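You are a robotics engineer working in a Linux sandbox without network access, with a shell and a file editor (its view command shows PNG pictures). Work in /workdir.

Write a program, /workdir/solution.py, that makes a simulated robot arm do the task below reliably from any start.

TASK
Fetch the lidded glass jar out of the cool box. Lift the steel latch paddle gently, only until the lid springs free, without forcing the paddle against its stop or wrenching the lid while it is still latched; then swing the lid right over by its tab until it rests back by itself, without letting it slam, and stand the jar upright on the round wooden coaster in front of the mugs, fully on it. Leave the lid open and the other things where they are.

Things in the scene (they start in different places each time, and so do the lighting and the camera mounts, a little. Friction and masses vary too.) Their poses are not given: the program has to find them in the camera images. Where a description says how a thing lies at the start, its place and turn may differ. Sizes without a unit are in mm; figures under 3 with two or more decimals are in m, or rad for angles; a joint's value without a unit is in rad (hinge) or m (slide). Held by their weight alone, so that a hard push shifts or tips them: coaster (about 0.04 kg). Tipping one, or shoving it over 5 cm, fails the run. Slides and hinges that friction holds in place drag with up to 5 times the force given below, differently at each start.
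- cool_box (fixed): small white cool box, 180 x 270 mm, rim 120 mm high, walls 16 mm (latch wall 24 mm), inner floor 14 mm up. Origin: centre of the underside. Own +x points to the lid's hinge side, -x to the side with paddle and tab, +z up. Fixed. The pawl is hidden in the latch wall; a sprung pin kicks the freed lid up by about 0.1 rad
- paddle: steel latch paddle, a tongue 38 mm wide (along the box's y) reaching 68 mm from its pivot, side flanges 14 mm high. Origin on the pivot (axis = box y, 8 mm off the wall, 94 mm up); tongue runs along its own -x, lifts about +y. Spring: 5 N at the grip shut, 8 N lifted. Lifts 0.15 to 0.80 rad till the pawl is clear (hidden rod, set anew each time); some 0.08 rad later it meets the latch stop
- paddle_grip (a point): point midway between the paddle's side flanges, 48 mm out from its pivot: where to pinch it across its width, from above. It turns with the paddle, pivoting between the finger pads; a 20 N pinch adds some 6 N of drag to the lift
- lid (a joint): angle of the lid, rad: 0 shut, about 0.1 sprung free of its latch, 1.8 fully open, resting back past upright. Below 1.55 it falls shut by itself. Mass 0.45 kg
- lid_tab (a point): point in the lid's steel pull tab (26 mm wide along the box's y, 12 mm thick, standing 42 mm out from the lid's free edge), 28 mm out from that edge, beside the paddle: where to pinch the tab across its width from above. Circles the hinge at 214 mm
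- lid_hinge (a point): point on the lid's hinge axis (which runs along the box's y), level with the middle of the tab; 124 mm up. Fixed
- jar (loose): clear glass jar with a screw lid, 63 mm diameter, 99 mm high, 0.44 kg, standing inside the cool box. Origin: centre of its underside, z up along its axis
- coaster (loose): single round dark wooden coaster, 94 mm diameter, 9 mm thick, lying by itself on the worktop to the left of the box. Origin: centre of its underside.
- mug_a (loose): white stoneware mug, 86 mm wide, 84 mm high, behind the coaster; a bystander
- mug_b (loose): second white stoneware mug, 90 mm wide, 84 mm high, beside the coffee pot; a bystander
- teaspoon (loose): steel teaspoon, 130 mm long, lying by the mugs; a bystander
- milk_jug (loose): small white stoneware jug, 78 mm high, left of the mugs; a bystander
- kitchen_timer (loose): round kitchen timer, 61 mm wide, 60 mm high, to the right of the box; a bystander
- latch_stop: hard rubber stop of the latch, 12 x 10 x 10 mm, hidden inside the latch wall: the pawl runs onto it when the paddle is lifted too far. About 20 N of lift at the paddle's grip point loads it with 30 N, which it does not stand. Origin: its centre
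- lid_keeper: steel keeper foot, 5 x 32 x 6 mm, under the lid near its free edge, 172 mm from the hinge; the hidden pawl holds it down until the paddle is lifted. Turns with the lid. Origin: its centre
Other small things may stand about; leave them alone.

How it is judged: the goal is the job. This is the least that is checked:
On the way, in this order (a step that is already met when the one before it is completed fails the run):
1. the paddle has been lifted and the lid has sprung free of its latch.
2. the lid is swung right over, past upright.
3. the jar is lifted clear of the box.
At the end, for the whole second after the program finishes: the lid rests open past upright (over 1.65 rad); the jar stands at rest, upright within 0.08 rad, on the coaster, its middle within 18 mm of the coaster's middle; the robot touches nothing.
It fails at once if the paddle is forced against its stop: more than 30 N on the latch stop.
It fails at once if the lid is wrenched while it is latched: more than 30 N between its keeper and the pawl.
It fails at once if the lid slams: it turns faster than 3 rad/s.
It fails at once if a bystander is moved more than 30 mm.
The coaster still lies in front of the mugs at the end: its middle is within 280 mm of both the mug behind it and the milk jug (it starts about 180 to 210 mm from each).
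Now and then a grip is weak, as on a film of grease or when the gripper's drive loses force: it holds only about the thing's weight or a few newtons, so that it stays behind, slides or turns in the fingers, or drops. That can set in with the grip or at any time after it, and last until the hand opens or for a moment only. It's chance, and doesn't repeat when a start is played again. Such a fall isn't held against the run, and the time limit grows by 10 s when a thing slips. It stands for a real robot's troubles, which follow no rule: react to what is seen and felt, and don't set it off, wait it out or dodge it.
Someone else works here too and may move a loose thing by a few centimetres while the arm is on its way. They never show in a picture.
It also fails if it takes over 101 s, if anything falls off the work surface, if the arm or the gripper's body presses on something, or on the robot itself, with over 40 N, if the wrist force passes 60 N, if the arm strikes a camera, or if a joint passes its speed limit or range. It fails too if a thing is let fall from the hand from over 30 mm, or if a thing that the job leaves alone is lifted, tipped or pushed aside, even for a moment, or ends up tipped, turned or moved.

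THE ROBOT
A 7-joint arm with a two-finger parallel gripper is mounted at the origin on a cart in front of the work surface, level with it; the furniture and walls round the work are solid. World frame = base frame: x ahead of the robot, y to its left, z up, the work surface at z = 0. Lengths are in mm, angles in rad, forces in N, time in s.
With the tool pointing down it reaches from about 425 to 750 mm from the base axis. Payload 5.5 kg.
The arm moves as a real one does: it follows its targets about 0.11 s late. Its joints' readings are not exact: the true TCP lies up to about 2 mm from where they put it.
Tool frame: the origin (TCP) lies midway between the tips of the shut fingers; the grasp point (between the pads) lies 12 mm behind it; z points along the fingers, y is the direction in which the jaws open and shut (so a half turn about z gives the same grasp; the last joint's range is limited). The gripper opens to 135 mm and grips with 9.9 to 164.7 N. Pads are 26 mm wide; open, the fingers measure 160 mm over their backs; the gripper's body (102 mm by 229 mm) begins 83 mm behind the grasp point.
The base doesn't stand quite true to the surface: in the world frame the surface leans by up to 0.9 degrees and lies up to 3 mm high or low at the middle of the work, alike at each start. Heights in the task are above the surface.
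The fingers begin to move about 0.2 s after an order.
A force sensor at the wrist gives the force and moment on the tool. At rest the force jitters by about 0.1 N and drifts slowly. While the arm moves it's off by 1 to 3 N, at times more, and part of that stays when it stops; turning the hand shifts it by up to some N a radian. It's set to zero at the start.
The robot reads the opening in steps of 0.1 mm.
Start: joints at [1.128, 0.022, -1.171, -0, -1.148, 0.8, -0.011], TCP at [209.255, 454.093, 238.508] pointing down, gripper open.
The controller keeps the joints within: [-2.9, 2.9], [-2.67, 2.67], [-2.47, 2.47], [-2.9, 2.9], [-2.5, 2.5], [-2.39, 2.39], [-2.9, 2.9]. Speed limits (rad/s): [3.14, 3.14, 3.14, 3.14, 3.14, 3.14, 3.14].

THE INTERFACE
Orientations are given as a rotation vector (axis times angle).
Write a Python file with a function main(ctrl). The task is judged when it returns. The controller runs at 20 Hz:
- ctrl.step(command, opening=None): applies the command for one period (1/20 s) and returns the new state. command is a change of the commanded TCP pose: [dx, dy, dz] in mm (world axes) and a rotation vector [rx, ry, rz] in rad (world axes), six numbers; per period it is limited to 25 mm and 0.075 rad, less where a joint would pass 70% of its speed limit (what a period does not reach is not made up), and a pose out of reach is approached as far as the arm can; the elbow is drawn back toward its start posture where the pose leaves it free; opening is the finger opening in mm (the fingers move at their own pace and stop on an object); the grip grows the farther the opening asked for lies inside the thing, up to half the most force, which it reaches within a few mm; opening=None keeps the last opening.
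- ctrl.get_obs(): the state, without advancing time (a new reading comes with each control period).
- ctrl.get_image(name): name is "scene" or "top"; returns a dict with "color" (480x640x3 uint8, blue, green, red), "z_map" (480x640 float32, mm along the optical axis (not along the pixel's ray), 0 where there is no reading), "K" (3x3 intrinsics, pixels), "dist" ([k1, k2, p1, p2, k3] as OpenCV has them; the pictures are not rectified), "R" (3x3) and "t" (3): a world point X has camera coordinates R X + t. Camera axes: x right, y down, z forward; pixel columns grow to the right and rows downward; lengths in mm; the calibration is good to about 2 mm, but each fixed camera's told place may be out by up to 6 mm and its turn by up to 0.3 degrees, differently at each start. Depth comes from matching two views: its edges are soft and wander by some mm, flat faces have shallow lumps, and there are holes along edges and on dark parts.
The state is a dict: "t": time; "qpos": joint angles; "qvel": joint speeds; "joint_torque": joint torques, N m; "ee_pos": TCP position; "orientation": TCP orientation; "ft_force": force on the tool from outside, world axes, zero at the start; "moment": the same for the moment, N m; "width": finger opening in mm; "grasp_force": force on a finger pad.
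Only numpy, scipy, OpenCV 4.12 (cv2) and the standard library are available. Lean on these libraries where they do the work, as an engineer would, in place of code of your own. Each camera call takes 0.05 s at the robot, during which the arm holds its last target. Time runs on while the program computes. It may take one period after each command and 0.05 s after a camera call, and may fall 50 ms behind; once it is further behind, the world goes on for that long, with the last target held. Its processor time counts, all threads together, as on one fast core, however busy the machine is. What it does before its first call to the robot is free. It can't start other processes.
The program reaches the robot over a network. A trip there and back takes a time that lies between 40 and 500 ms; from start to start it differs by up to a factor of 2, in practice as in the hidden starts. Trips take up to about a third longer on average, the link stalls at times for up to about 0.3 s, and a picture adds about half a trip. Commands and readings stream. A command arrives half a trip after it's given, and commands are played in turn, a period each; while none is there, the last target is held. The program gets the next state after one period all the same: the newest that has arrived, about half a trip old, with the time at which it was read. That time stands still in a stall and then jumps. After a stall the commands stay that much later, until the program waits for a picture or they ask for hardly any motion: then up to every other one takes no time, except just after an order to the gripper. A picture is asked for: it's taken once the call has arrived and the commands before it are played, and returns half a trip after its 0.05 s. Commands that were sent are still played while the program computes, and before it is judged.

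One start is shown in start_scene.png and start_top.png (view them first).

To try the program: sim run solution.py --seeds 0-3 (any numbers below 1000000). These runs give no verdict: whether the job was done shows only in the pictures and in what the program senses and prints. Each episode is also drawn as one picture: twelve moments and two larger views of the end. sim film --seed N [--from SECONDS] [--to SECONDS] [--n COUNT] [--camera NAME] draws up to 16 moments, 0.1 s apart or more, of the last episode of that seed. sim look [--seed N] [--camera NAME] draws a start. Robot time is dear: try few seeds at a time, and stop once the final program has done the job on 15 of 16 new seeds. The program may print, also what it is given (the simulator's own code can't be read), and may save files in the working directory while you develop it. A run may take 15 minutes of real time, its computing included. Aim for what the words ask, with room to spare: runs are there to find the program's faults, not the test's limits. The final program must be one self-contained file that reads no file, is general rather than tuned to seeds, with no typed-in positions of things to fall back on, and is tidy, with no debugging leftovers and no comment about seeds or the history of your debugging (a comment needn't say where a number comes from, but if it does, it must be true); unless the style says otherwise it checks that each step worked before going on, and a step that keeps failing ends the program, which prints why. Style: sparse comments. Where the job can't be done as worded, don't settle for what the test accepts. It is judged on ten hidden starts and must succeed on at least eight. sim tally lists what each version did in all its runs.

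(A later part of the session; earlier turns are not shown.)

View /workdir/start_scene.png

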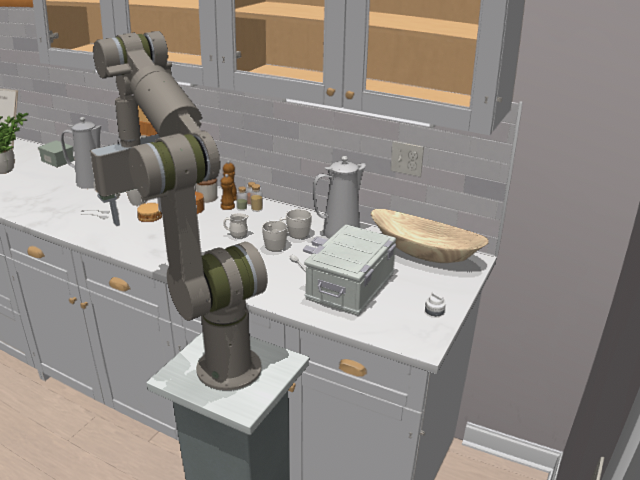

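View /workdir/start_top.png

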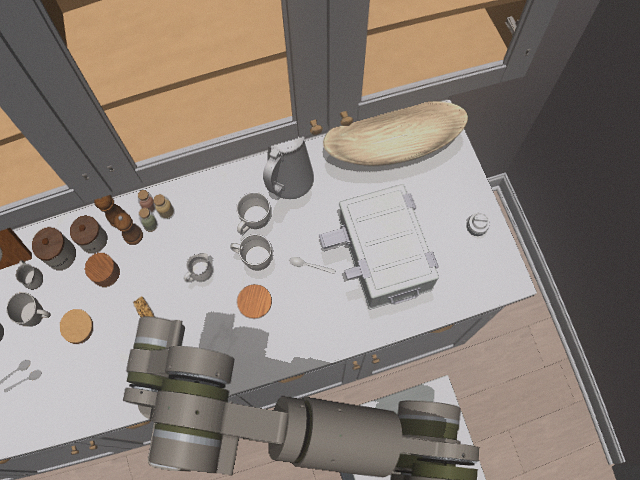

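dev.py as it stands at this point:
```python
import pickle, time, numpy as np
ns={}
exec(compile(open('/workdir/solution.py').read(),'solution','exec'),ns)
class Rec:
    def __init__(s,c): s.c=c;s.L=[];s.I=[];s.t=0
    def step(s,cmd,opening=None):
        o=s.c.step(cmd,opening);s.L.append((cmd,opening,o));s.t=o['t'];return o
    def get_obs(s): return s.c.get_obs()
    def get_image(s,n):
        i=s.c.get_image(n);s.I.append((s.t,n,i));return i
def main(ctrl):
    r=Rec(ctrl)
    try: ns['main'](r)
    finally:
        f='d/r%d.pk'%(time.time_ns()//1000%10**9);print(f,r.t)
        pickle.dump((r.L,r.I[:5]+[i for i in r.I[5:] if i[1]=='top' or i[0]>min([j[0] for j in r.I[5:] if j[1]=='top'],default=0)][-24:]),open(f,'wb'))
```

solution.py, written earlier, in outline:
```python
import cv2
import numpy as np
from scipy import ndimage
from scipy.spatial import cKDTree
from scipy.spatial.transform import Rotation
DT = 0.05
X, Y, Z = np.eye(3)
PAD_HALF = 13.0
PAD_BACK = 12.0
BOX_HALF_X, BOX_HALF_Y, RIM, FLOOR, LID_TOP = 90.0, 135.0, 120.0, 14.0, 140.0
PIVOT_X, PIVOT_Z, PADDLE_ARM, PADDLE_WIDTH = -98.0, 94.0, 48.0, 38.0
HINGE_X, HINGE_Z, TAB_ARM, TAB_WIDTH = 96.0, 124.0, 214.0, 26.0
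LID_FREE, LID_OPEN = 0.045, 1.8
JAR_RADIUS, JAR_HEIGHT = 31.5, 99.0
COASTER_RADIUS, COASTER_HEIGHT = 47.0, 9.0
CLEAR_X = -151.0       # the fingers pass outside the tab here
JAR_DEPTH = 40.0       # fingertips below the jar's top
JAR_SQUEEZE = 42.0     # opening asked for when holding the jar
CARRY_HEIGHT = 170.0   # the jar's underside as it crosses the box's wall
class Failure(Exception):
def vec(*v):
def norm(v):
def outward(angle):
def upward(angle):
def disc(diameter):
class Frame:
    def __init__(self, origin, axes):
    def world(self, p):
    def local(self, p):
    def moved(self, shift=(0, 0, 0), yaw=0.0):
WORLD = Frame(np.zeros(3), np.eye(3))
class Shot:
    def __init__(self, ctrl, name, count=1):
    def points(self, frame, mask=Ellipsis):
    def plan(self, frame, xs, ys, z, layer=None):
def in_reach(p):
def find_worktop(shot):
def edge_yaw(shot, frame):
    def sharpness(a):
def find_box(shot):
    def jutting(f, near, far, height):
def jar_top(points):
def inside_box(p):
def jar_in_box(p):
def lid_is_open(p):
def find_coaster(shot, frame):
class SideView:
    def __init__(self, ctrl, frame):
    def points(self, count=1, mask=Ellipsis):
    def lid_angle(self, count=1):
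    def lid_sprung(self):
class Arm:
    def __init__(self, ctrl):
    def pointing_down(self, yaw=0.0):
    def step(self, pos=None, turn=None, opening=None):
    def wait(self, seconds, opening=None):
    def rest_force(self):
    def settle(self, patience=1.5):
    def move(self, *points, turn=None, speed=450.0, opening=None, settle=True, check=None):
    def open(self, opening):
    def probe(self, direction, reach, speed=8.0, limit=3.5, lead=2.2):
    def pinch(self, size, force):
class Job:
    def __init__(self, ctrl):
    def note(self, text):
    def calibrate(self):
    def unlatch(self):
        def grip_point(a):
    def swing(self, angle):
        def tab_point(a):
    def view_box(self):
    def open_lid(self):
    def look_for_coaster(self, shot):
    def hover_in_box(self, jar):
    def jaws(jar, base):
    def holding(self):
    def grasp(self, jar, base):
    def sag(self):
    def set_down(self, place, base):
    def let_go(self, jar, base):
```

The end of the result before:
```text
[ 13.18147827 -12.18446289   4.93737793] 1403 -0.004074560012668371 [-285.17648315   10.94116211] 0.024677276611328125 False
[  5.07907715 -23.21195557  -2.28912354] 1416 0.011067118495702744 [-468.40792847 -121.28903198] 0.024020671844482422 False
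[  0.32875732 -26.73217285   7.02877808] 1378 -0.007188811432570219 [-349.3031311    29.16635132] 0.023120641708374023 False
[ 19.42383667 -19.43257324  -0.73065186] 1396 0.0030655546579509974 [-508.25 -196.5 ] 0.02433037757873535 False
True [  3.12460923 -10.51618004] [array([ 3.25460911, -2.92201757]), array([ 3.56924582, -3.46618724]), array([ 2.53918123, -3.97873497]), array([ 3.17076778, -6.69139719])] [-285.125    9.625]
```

```bash
cd /workdir; sim run dev.py --seeds 2-4
```

```text
seed 2: ran (6.18 s, 0.1 s of it while the program computed)
  peaks (forces smoothed over 0.04 s; joint_speed as a share of its limit): {'wrist_N': 2.21, 'joint_speed': 0.45}
  printed:
    Stopped: the arm did not get to [488. -92. 157.]
    d/r967112331.pk 4.7667
seed 3: ran (74.8 s, 0.05 s of it while the program computed)
  peaks (forces smoothed over 0.04 s; joint_speed as a share of its limit): {'wrist_N': 48.43, 'joint_speed': 0.52}; upsets: ['coaster was moved 25 mm at 1.8 s']
  printed:
    DBG  0.045 load 10.1 rad 0.5 slack 0.1 grip 25.9 [-7.1 -2.7 -0.5]
    DBG  0.090 load 11.2 rad 1.9 slack 0.1 grip 25.5 [-7.3 -2.6 -0.9]
    DBG  0.135 load 11.8 rad 5.5 slack 0.3 grip 25.5 [-7.2 -2.6 -0. ]
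    DBG  0.180 load 11.9 rad 5.0 slack 0.8 grip 25.7 [-6.9 -2.7 -0.5]
    DBG  0.225 load 12.5 rad 4.7 slack 1.4 grip 25.8 [-6.6 -2.7 -0.9]
    DBG  0.270 load 12.7 rad 2.2 slack 1.8 grip 25.9 [-6.5 -2.7 -1.3]
    DBG  0.315 load 12.1 rad -0.8 slack 2.0 grip 26.1 [-6.7 -2.7 -1.7]
    DBG  0.360 load 12.7 rad -1.5 slack 2.0 grip 26.3 [-6.9 -2.7 -0.8]
    DBG  0.405 load 14.7 rad 1.8 slack 1.8 grip 26.6 [-7.4 -2.7 -1.2]
    DBG  0.450 load 14.7 rad 1.4 slack 2.0 grip 26.6 [-7.5 -2.7 -0.8]
    DBG  0.495 load 14.5 rad 3.4 slack 2.1 grip 26.5 [-7.8 -2.8 -1.1]
    DBG  0.540 load 14.6 rad 1.7 slack 2.5 grip 26.5 [-7.7 -2.8 -0.7]
    DBG  0.585 load 15.4 rad 3.6 slack 2.7 grip 26.5 [-7.9 -2.8 -1. ]
     27.0 s  paddle lifted 0.59 rad, lid sprung
    DBG offset [-6.25393177  2.06064745  2.3076541 ] -2.6652821475647386 24.832646548748016 36.65
     42.0 s  lid swung to 1.80 rad
    DBG coaster [-371.6854248    20.84436035]
    DBG jar [-0.58664221 -7.60904121] [-4.42549562  7.88250208] [-5.63407516  5.22234774]
    DBG grasp 60.006 63.90414856374264 [-0.33201117 -0.74912047  1.77085036] 56.5333
    DBG sag -2.3321151988619704 59.732 82.34859225780383 [-0.28266607 -0.83892423 -4.82048753]
    DBG coaster [-371.6854248    20.84436035]
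    DBG down 1.5754455366115394 [ 1.22512522 -4.86534861 22.57194202] 59.732 82.35206710391196 69.0583
     69.1 s  jar set down
    DBG coaster [-371.37887573   20.15527344]
     73.1 s  the jar stands 3 mm from the coaster's middle
    DBG [-0.19189453 -3.24950981]
    d/r82340625.pk 73.0583
seed 4: ran (5.92 s, 0.07 s of it while the program computed)
  peaks (forces smoothed over 0.04 s; joint_speed as a share of its limit): {'wrist_N': 2.23, 'joint_speed': 0.48}
  printed:
    Stopped: the arm did not get to [461. -68. 151.]
    d/r969540186.pk 4.525
seed 2 drawn, picture: /workdir/pics/film_10_2.png
seed 3 drawn, picture: /workdir/pics/film_10_3.png
seed 4 drawn, picture: /workdir/pics/film_10_4.png
3 run
```

```bash
cd /workdir; sed -i 's/, speed=550//; s/speed=450.0/speed=480.0/' solution.py; cat > tl.py <<'E'
from solution import *
import pickle,sys
L,I=pickle.load(open(sys.argv[1],'rb'))
class C:
    def __init__(s,ims): s.i=list(ims)
    def get_image(s,n): return s.i.pop(0)
f,py,ty=find_box(Shot(C([i[2] for i in I]),'top',2))
np.set_printoptions(precision=1,suppress=True,linewidth=220)
T=np.array([209.08,453.79,237.96])
F=np.array([np.linalg.norm(l[2]['ft_force']) for l in L]);print('peaks',[(L[i][2]['t'],F[i].round()) for i in range(1,len(F)-1) if F[i]>22 and F[i]==F[max(0,i-15):i+15].max()])
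for i,(c,op,o) in enumerate(L):
    T=T+c[:3]
    if float(sys.argv[2])<o['t']<float(sys.argv[3]) and i%int(sys.argv[4])==0: print('%.2f'%o['t'],f.local(T),f.local(o['ee_pos']),o['ft_force']@f.axes,'%.1f %.1f'%(o['width'],o['grasp_force']),op and round(op,1))
E
python3 tl.py d/r82340625.pk 0 75 8
```

View /workdir/pics/film_10_3.png

```text
peaks [(6.5083, np.float64(24.0)), (28.2833, np.float64(48.0)), (38.0, np.float64(27.0)), (68.9083, np.float64(23.0))]
0.96 [-576.8 -257.4  246.5] [-578.2 -258.1  246.6] [-0.  0. -0.] 135.2 0.0 0
1.36 [-482.8 -210.8  238. ] [-545.1 -239.9  245.3] [-0.4 -1.2  0.5] 110.0 0.0 0
1.76 [-305.8 -123.   221.9] [-398.8 -166.2  232.3] [0.5 0.  0.7] 29.5 0.0 0
2.16 [-136.5  -39.   206.5] [-220.7  -82.3  215.3] [ 0.4 -1.3 -0.9] 0.4 0.0 0
2.55 [-65.   -3.6 199.8] [-93.6 -15.  203.7] [ 1.6 -0.7 -0.2] 0.4 0.0 0
2.96 [-65.   -3.6 154.5] [-72.6  -6.5 181.6] [ 0.  -0.1 -0.9] 0.4 0.0 0
3.35 [-65.   -3.6 153. ] [-71.6  -6.5 154.8] [-0.1 -0.9 -0.5] 0.4 0.0 None
3.76 [-65.   -3.6 153. ] [-71.5  -6.6 153.8] [-0.4 -0.9 -0.5] 0.4 0.0 None
4.16 [-65.   -3.6 153. ] [-71.5  -6.7 153.6] [-0.3 -1.  -0.4] 0.4 0.0 None
4.56 [-65.   -3.6 153. ] [-71.4  -6.2 153.7] [-0.4 -1.2 -0.4] 0.4 0.0 None
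4.96 [-65.   -3.6 150.6] [-71.5  -6.8 153. ] [-0.3 -1.2 -0.6] 0.4 0.0 None
5.36 [-65.   -3.6 147.4] [-71.5  -6.5 149.7] [-0.4 -0.7 -0.6] 0.4 0.0 None
5.76 [-65.   -3.6 144.2] [-71.5  -6.5 146.6] [-0.4 -0.3 -0.2] 0.4 0.0 None
6.16 [-65.   -3.6 141. ] [-71.6  -6.5 143.5] [-0.4 -0.6 -0.4] 0.4 0.0 None
6.56 [-65.   -3.6 148.5] [-71.6  -6.4 142.2] [-3.2 -5.1 23.3] 0.4 11.7 None
6.96 [-107.9   -3.6  150.1] [-83.   -5.1 147.8] [ 0.2 -0.9 -0.7] 0.4 0.0 None
7.32 [-121.    -3.6  131.4] [-126.4   -4.   152.5] [-0.9  0.4  0.8] 0.4 0.0 None
7.76 [-121.    -3.6  126.3] [-126.9   -7.6  128.9] [-0.4 -1.  -0.7] 0.4 0.0 None
8.16 [-121.    -3.6  126.3] [-126.9   -6.3  128.6] [-0.3 -0.9 -0.8] 0.4 0.0 None
8.56 [-121.    -3.6  126.3] [-126.9   -6.3  128. ] [-0.4 -0.5 -1. ] 0.4 0.0 None
8.96 [-121.    -3.6  126.3] [-126.9   -6.5  127.5] [-0.5 -0.8 -0.7] 0.4 0.0 None
9.36 [-119.4   -3.6  126.3] [-126.9   -6.   127.6] [-0.3 -0.9 -0.6] 0.4 0.0 None
9.76 [-118.5   -3.6  126.3] [-126.3   -6.2  127.3] [-0.4 -0.8 -0.4] 0.4 0.0 None
10.16 [-115.6   -3.6  126.3] [-123.2   -6.5  127.1] [-0.4 -0.7 -0.5] 0.4 0.0 None
10.56 [-113.2   -3.6  126.3] [-121.1   -6.6  127. ] [-0.7 -1.1 -0.5] 0.4 0.0 None
10.96 [-111.1   -3.6  126.3] [-118.8   -6.3  126.6] [-0.5 -1.1 -0.4] 0.4 0.0 None
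11.36 [-108.8   -3.6  126.3] [-116.7   -6.5  126.6] [-0.4 -1.  -0.7] 0.4 0.0 None
11.76 [-106.6   -3.6  126.3] [-114.4   -6.6  126.5] [-0.4 -1.1 -0.9] 0.4 0.0 None
12.16 [-104.3   -3.6  126.3] [-112.2   -6.6  127.4] [-0.4 -0.8 -1. ] 0.4 0.0 None
12.56 [-104.4   -3.6  126.3] [-110.2   -6.6  127.6] [-8.  -0.8 -0.6] 0.4 3.8 None
12.96 [-151.7   -3.6  126.3] [-128.1   -5.7  127.8] [ 0.3  0.  -0.5] 0.4 0.0 None
13.77 [-157.2   30.2  122.9] [-164.4   -1.2  124.9] [ 0.4 -3.4  0. ] 1.2 0.0 70.0
14.17 [-157.2   55.9  120.3] [-166.6   49.8  119.9] [-0.7  0.1 -0.7] 68.1 0.0 70.0
14.57 [-153.5   55.9   92.2] [-163.1   52.9  114. ] [ 0.1 -0.9  0.2] 70.0 0.0 None
14.97 [-152.2   55.9   82.3] [-159.1   52.7   83.9] [-0.6 -1.2 -1.1] 70.0 0.0 None
15.37 [-152.2   55.9   82.3] [-158.3   53.2   83.5] [-0.2 -1.  -0.2] 70.0 0.0 None
15.77 [-152.2   55.9   82.3] [-158.3   53.3   83.5] [-0.4 -0.7 -0.4] 70.0 0.0 None
16.17 [-152.2   55.9   82.3] [-158.3   53.4   83.5] [-0.3 -0.8 -0.3] 70.0 0.0 None
16.56 [-152.2   55.9   82.3] [-158.3   53.5   83.5] [-0.2 -1.1 -0.4] 70.0 0.0 None
16.96 [-152.2   55.9   82.3] [-158.3   53.4   83. ] [-0.4 -1.  -0.2] 69.6 0.0 65.1
17.37 [-152.2   55.9   82.3] [-158.3   52.6   82.8] [-0.5 -0.9 -0.1] 64.1 0.0 59.8
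17.77 [-152.2   55.9   82.3] [-158.2   52.5   82.8] [-0.6 -0.7 -0.1] 58.6 0.0 54.5
18.17 [-152.2   55.9   82.3] [-158.3   52.9   82.7] [-0.1 -0.1 -0.1] 53.3 0.0 49.1
18.57 [-152.2   55.9   82.3] [-158.3   53.1   82.8] [-0.1 -0.4 -0. ] 48.0 0.0 43.6
18.97 [-152.2   59.1   82.3] [-158.5   54.2   82.8] [ 3.   7.2 -2.7] 42.5 4.2 45.0
19.37 [-152.2   59.1   82.3] [-158.6   55.9   83.4] [-0.1 -1.2 -0.3] 44.9 0.0 None
19.76 [-152.2   59.1   82.3] [-159.4   56.2   83.4] [ 0.1 -0.7 -0.6] 45.1 0.0 None
20.16 [-152.2   59.1   82.3] [-159.4   56.2   83.4] [-0.1 -0.8 -0.5] 45.1 0.0 None
20.57 [-152.2   59.1   82.3] [-159.4   56.3   83.4] [-0.2 -0.8 -0.4] 45.1 0.0 37.5
20.97 [-152.2   59.2   82.3] [-159.4   56.6   83.4] [-0.8  0.6 -2.3] 37.9 19.9 37.3
21.37 [-152.2   59.3   82.3] [-159.4   56.6   83.4] [-0.8  0.7 -2.3] 37.9 25.9 37.3
21.77 [-152.2   59.3   86.6] [-159.4   56.6   84.9] [ -2.6  -0.4 -11.1] 37.9 25.6 None
22.35 [-152.2   59.3   89.5] [-159.3   56.6   88.8] [ -7.3   0.7 -11.1] 37.9 25.5 None
22.94 [-152.4   59.3   93.3] [-159.1   56.6   90.9] [ -7.6   1.7 -11.1] 37.9 25.6 None
23.72 [-152.    59.3   97.1] [-158.8   56.6   94.3] [ -5.7   3.  -12. ] 37.9 25.9 None
24.48 [-151.    59.3   99.9] [-157.9   56.5   99.1] [ -3.3   4.  -12.7] 37.9 26.3 None
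25.07 [-149.3   59.3  104. ] [-157.5   56.5  100.7] [ -7.4   4.4 -13.3] 37.9 26.6 None
25.86 [-148.1   59.3  106.8] [-156.1   56.5  105. ] [ -9.9   4.2 -11.6] 37.9 26.5 None
26.44 [-146.5   59.3  110.3] [-155.2   56.5  107.6] [ -9.6   2.5 -12.8] 37.9 26.5 None
27.38 [-151.    59.3   97.9] [-154.4   56.5  109.2] [-12.9   5.3  -8.9] 37.9 26.6 None
27.78 [-152.8   59.3   85.1] [-156.6   56.7  100. ] [-13.3  -5.2  44. ] 37.9 26.5 None
28.18 [-152.8   59.3   85.1] [-156.6   56.8   97.4] [-7.1 -6.  47.3] 37.9 26.3 52.0
28.58 [-153.4   59.3   89.6] [-155.7   55.4   92.7] [-0.4 -0.6 -1. ] 51.6 0.0 None
29.35 [-157.2   58.3  121.5] [-162.8   56.3  119.9] [-0.3 -0.9 -0.5] 52.1 0.0 44.0
29.75 [-157.2   30.   158.1] [-162.8   42.1  146.6] [-0.4 -0.1 -0.8] 44.4 0.0 44.0
30.15 [-136.2  -22.8  158.3] [-161.     9.7  159.7] [-0.9 -0.7 -0.8] 44.0 0.0 44.0
30.55 [-123.9  -53.7  149.3] [-135.4  -55.2  160. ] [ 0.5 -2.  -0.7] 44.0 0.0 44.0
30.95 [-123.9  -53.7  126.3] [-130.8  -58.4  131.6] [-0.5 -0.6 -1.3] 44.0 0.0 None
31.35 [-123.9  -53.7  126.3] [-130.4  -56.4  128.2] [-0.2 -0.8 -0.6] 44.0 0.0 None
31.75 [-123.9  -53.7  126.3] [-130.4  -56.1  127.7] [-0.2 -0.6 -0.5] 44.0 0.0 None
32.14 [-123.9  -53.7  126.3] [-130.3  -55.7  127.7] [-0.3 -0.8 -0.4] 44.0 0.0 None
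32.55 [-123.9  -53.7  126.3] [-130.3  -55.4  127.6] [-0.2 -0.9 -0.7] 44.0 0.0 None
32.94 [-123.9  -53.7  126.3] [-130.4  -56.2  127.5] [-0.3 -0.7 -0.4] 43.8 0.0 39.1
33.35 [-123.9  -53.7  126.3] [-130.4  -56.3  127.6] [-0.3 -0.6 -0.4] 38.6 0.0 34.2
33.75 [-123.9  -53.7  126.3] [-130.4  -56.8  127.1] [-0.4 -0.8 -0.6] 33.6 0.0 29.1
34.15 [-123.9  -55.9  126.3] [-130.4  -58.4  127.1] [-0.1 -9.3 -0.5] 28.6 4.4 30.9
34.55 [-123.9  -55.9  126.3] [-130.5  -60.3  125.6] [-0.4 -0.2 -0.5] 30.8 0.0 None
34.95 [-123.9  -55.9  126.3] [-130.4  -58.   127.5] [-0.6 -0.4 -0.5] 31.0 0.0 None
35.35 [-123.9  -55.9  126.3] [-130.4  -59.   127.2] [-0.3 -0.6 -0.2] 31.0 0.0 None
35.75 [-123.9  -55.9  126.3] [-130.5  -59.1  127.1] [-0.  -0.7 -0.4] 31.0 0.0 25.5
36.15 [-123.9  -56.   126.3] [-130.5  -59.7  127. ] [-0.3 -4.8  1. ] 25.9 16.8 25.5
36.55 [-123.9  -56.2  126.3] [-130.4  -59.7  127.4] [ 0.6 -7.2 -2.8] 25.9 24.8 25.3
36.95 [-123.4  -56.6  133. ] [-130.4  -59.7  127.7] [-2.5 -6.4 -3.6] 25.9 24.9 None
37.35 [-119.5  -56.9  159.7] [-129.1  -59.6  140.3] [ 0.8 -3.2 -3.9] 25.9 24.9 None
37.75 [-105.1  -57.1  201.9] [-120.7  -59.6  178. ] [10.3 -4.7 -8.6] 25.9 24.8 None
38.15 [-80.2 -57.4 241.5] [-100.7  -59.7  223.2] [ 16.8  -4.9 -14.9] 25.9 24.2 None
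38.55 [-47.6 -57.6 274.7] [-72.6 -59.8 260.4] [  9.1  -2.8 -12.8] 25.8 23.8 None
38.95 [ -8.9 -57.5 300. ] [-37.4 -60.  290.4] [  4.5   3.8 -12.8] 25.8 23.9 None
39.35 [ 34.2 -57.1 316.3] [  3.4 -60.  312.1] [  1.4   5.  -11.8] 25.9 24.2 None
39.75 [ 79.7 -56.7 322.9] [ 47.7 -60.  324.4] [ -1.1   4.8 -10.3] 25.9 24.3 None
40.15 [110.2 -56.4 321.5] [ 89.  -59.9 326.9] [-1.6  3.8 -8.6] 25.9 24.4 None
40.55 [123.2 -56.2 319.7] [110.5 -59.8 324.8] [ 0.1 -3.6 10.1] 25.9 24.5 None
40.95 [128.9 -56.3 319.2] [119.8 -59.8 323.2] [-0.9 -0.9  4.7] 25.9 24.5 None
41.34 [132.2 -56.4 318.9] [123.8 -59.8 322.3] [-0.1 -1.7  5.6] 25.9 24.5 None
41.75 [135.6 -56.4 318.6] [127.3 -59.8 321.6] [-0.4 -1.6  4.2] 25.9 24.5 None
42.15 [137.7 -56.5 318.3] [129.2 -59.9 321.1] [-9.8 -0.1  9. ] 25.9 24.5 46.0
42.55 [137.7 -56.5 319.6] [130.5 -59.5 320.3] [-0.2 -0.8 -0.3] 45.5 0.0 None
42.95 [137.7 -56.5 362.1] [131.  -58.9 338.7] [-1.5 -0.7 -0.9] 46.0 0.0 None
43.35 [ 72.8 -55.6 348.4] [122.1 -58.8 361.7] [ 1.3 -1.2 -1. ] 46.0 0.0 None
43.74 [-97.4 -53.3 309.2] [  1.3 -56.2 334.7] [ 0.6 -1.1  0.6] 46.0 0.0 None
44.14 [-267.6  -51.   270. ] [-181.   -54.9  293.1] [-1.2 -0.2 -1.8] 46.0 0.0 None
44.55 [-332.4  -50.1  255.1] [-318.3  -58.   260.7] [-2.  -1.3 -1.3] 46.0 0.0 None
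44.95 [-332.4  -50.1  255.1] [-338.   -53.9  256.2] [-0.1 -1.  -0.4] 46.0 0.0 None
45.35 [-332.4  -50.1  255.1] [-338.9  -53.   256.2] [-0.4 -1.  -0.6] 46.0 0.0 None
45.75 [-332.4  -50.1  255.1] [-339.1  -52.6  256.2] [-0.6 -1.1 -0.6] 46.0 0.0 None
46.72 [-319.5  -48.3  251.6] [-339.2  -52.3  256.3] [-0.3 -0.8 -0.5] 46.0 0.0 115
47.12 [-198.8  -31.8  219. ] [-275.4  -42.   238.1] [-1.  -0.8 -0.9] 89.5 0.0 115
47.52 [-54.1 -12.  180. ] [-129.4  -24.4  202.3] [-0.4 -0.2 -1.1] 114.9 0.0 115
47.92 [ -6.8  -5.5 167.3] [-21.1 -13.  169.3] [ 1.  -0.3 -1.4] 114.9 0.0 None
48.33 [ -6.8  -5.5 167.3] [-12.5  -9.1 168.5] [-0.5 -0.6 -0.5] 114.9 0.0 None
48.73 [ -6.8  -5.5 167.3] [-13.   -8.5 168.4] [-0.6 -1.  -0.3] 114.9 0.0 None
49.12 [ -6.8  -5.5 167.3] [-13.2  -8.4 168.4] [-0.6 -0.8 -0.3] 114.9 0.0 None
49.88 [ -6.8  -5.5 150.8] [-13.3  -8.3 168.4] [-0.5 -2.1 -0.3] 114.9 0.0 None
50.28 [ -6.8  -5.5 120.3] [-13.   -7.9 126.8] [-0.1 -1.4 -1.8] 114.9 0.0 None
50.68 [ -6.8  -5.5 120.3] [-13.1  -8.3 121.4] [-0.4 -0.5 -0.4] 114.9 0.0 None
51.08 [ -6.8  -5.5 120.3] [-13.1  -8.4 121.2] [-0.3 -0.7 -0.3] 114.9 0.0 None
51.48 [ -6.8  -5.5 120.3] [-13.1  -8.3 121.1] [-0.5 -0.7 -0.3] 114.9 0.0 None
51.88 [ -6.8  -5.5 119.6] [-13.1  -8.2 121.1] [-0.3 -0.8 -0.3] 114.9 0.0 None
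52.28 [ -6.8  -5.5 114.6] [-14.   -8.9 117.9] [-0.6 -0.4 -0.5] 114.9 0.0 None
52.68 [ -6.8  -5.5 110.8] [-13.9  -8.2 114.2] [-0.3 -1.1 -0.2] 114.9 0.0 None
53.08 [ -6.8  -5.5 107.5] [-13.9  -8.1 110.6] [-0.5 -1.  -0.5] 114.9 0.0 None
53.48 [-6.8 -5.5 76.7] [-14.   -8.   96.4] [-0.1 -0.5 -0.3] 114.9 0.0 None
53.88 [-6.8 -5.5 75.3] [-14.3  -8.2  76.2] [ 0.  -0.7 -0.3] 114.9 0.0 None
54.28 [-6.8 -5.5 75.3] [-13.7  -8.1  76.3] [-0.1 -0.6  0.1] 114.9 0.0 None
54.68 [-6.8 -5.5 75.3] [-12.8  -8.1  76.3] [-0.3 -0.7 -0.1] 114.9 0.0 None
55.08 [-6.8 -5.5 75.3] [-12.9  -8.6  75.8] [-0.2 -1.  -0.3] 114.9 0.0 114.9
55.48 [-6.8 -5.5 75.3] [-12.9  -8.6  75.8] [-0.2 -0.8 -0.2] 108.5 0.0 82.9
55.88 [-6.8 -5.5 75.3] [-12.8  -8.1  75.9] [-0.2 -0.9 -0.1] 79.3 0.0 69.5
56.27 [-6.8 -5.5 75.3] [-12.8  -8.   75.9] [-0.2 -1.  -0. ] 67.3 0.0 57.5
56.68 [-6.8 -5.5 82. ] [-12.9  -8.6  75.9] [0.2 0.5 1.6] 59.7 82.4 None
57.08 [ -6.8  -5.5 143.6] [-12.7  -9.1 109.1] [ 0.1 -0.9 -5.7] 59.7 82.3 None
57.48 [ -6.8  -5.5 213.8] [-11.9  -8.5 184.9] [-0.3 -0.5 -5.2] 59.7 82.3 None
57.88 [ -6.8  -5.5 231.3] [-12.2  -8.3 233.9] [-0.2 -0.5 -3.9] 59.7 82.3 None
58.28 [ -6.8  -5.5 231.3] [-13.4  -8.6 232.5] [-0.3 -0.8 -4.7] 59.7 82.3 None
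58.68 [ -6.8  -5.5 231.3] [-13.5  -8.8 232.4] [-0.2 -1.  -4.7] 59.7 82.3 None
59.08 [ -6.8  -5.5 231.3] [-13.5  -8.9 232.4] [-0.4 -0.9 -4.7] 59.7 82.3 None
59.67 [-39.2  -1.8 231.3] [-16.8  -8.4 232.4] [ 1.3 -0.9 -4.3] 59.7 82.3 None
60.07 [-163.1   12.5  231.3] [-107.2    3.3  232.5] [ 0.4  0.2 -4.7] 59.7 82.3 None
60.46 [-251.5   22.7  231.3] [-227.6   15.7  231.8] [-2.7 -1.1 -4.6] 59.7 82.3 None
60.87 [-252.9   22.9  231.3] [-260.4   19.5  232.2] [-0.4 -0.8 -4.4] 59.7 82.3 None
61.27 [-252.9   22.9  231.3] [-259.5   20.   232.4] [-0.4 -0.9 -4.3] 59.7 82.3 None
61.67 [-252.9   22.9  231.3] [-259.5   20.   232.4] [-0.5 -0.6 -4.3] 59.7 82.3 None
62.26 [-254.    22.9  230.2] [-259.5   20.1  232.4] [-0.5 -0.6 -4.4] 59.7 82.3 None
62.66 [-315.4   22.9  170.8] [-285.1   20.2  210. ] [ 1.1  0.3 -4. ] 59.7 82.3 None
63.06 [-376.8   22.9  111.4] [-362.    19.8  134.3] [-1.1 -1.5 -5. ] 59.7 82.3 None
63.46 [-377.9   22.9  110.3] [-384.2   20.1  111.8] [-0.6 -0.7 -4.5] 59.7 82.3 None
63.86 [-377.9   22.9  110.3] [-384.4   20.4  111.8] [-0.6 -1.1 -4.8] 59.7 82.3 None
64.26 [-377.9   22.9  110.3] [-384.2   20.   111.3] [-0.5 -0.9 -5. ] 59.7 82.3 None
64.65 [-377.9   22.9  110.3] [-384.2   20.   111.2] [-0.7 -1.1 -4.8] 59.7 82.3 None
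65.06 [-377.9   22.9  106.9] [-384.6   20.9  110.3] [-0.8 -1.1 -4.5] 59.7 82.3 None
65.45 [-377.9   22.9  102.5] [-384.    19.4  105.5] [-0.1 -1.5 -5.5] 59.7 82.3 None
65.86 [-377.9   22.9   98.4] [-384.3   20.   101.9] [-0.4 -0.4 -4.4] 59.7 82.3 None
66.26 [-377.9   22.9   94.2] [-384.4   20.    97.6] [-0.6 -1.4 -4.9] 59.7 82.3 None
66.66 [-377.9   22.9   90. ] [-384.4   20.    93.5] [-0.4 -1.1 -4.3] 59.7 82.3 None
67.05 [-377.9   22.9   85.9] [-384.5   20.    89.4] [-0.5 -0.7 -4.6] 59.7 82.3 None
67.46 [-377.9   22.9   81.7] [-384.5   20.    85.1] [ 0.  -0.6 -4.9] 59.7 82.3 None
67.86 [-377.9   22.9   77.6] [-384.6   20.    81. ] [-0.4 -0.8 -5.1] 59.7 82.3 None
68.26 [-377.9   22.9   73.5] [-384.4   20.1   76.8] [-0.7 -0.6 -4.3] 59.7 82.3 None
68.66 [-377.9   22.9   69.2] [-384.7   19.9   72.7] [-0.7 -0.8 -5. ] 59.7 82.3 None
69.06 [-377.9   22.9   70.9] [-384.9   20.2   71.8] [ 1.2 -4.9 22.6] 59.7 82.4 None
69.46 [-377.9   22.9   70.9] [-384.9   20.3   71.7] [-1.1  1.1  1.7] 68.0 0.0 95
69.86 [-377.9   22.9   99. ] [-384.9   20.2   71.7] [-0.3 -0.6 -0.3] 94.9 0.0 None
70.26 [-377.9   22.9  165.9] [-384.5   21.1  131.2] [-0.4  0.4  0. ] 94.9 0.0 None
70.66 [-318.3   15.1  176.9] [-376.3   19.8  171.9] [-2.7  0.8 -0.1] 94.9 0.0 None
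71.06 [-176.    -3.6  199.7] [-265.5    3.   190.1] [-0.8  0.1 -0.8] 94.9 0.0 None
71.46 [-71.9 -17.2 216.4] [-126.   -12.7  211.9] [ 0.5  0.4 -0.5] 94.9 0.0 None
71.86 [-66.2 -17.9 217.3] [-73.2 -21.2 217.5] [-0.4 -1.  -0.4] 94.9 0.0 None
72.26 [-66.2 -17.9 217.3] [-73.  -21.  218.4] [-0.4 -1.1 -0.2] 94.9 0.0 None
72.66 [-66.2 -17.9 217.3] [-72.6 -21.2 218.5] [-0.3 -1.1 -0.3] 94.9 0.0 None
73.06 [-66.2 -17.9 217.3] [-72.6 -21.2 218.5] [-0.5 -0.9 -0.2] 94.9 0.0 None
```

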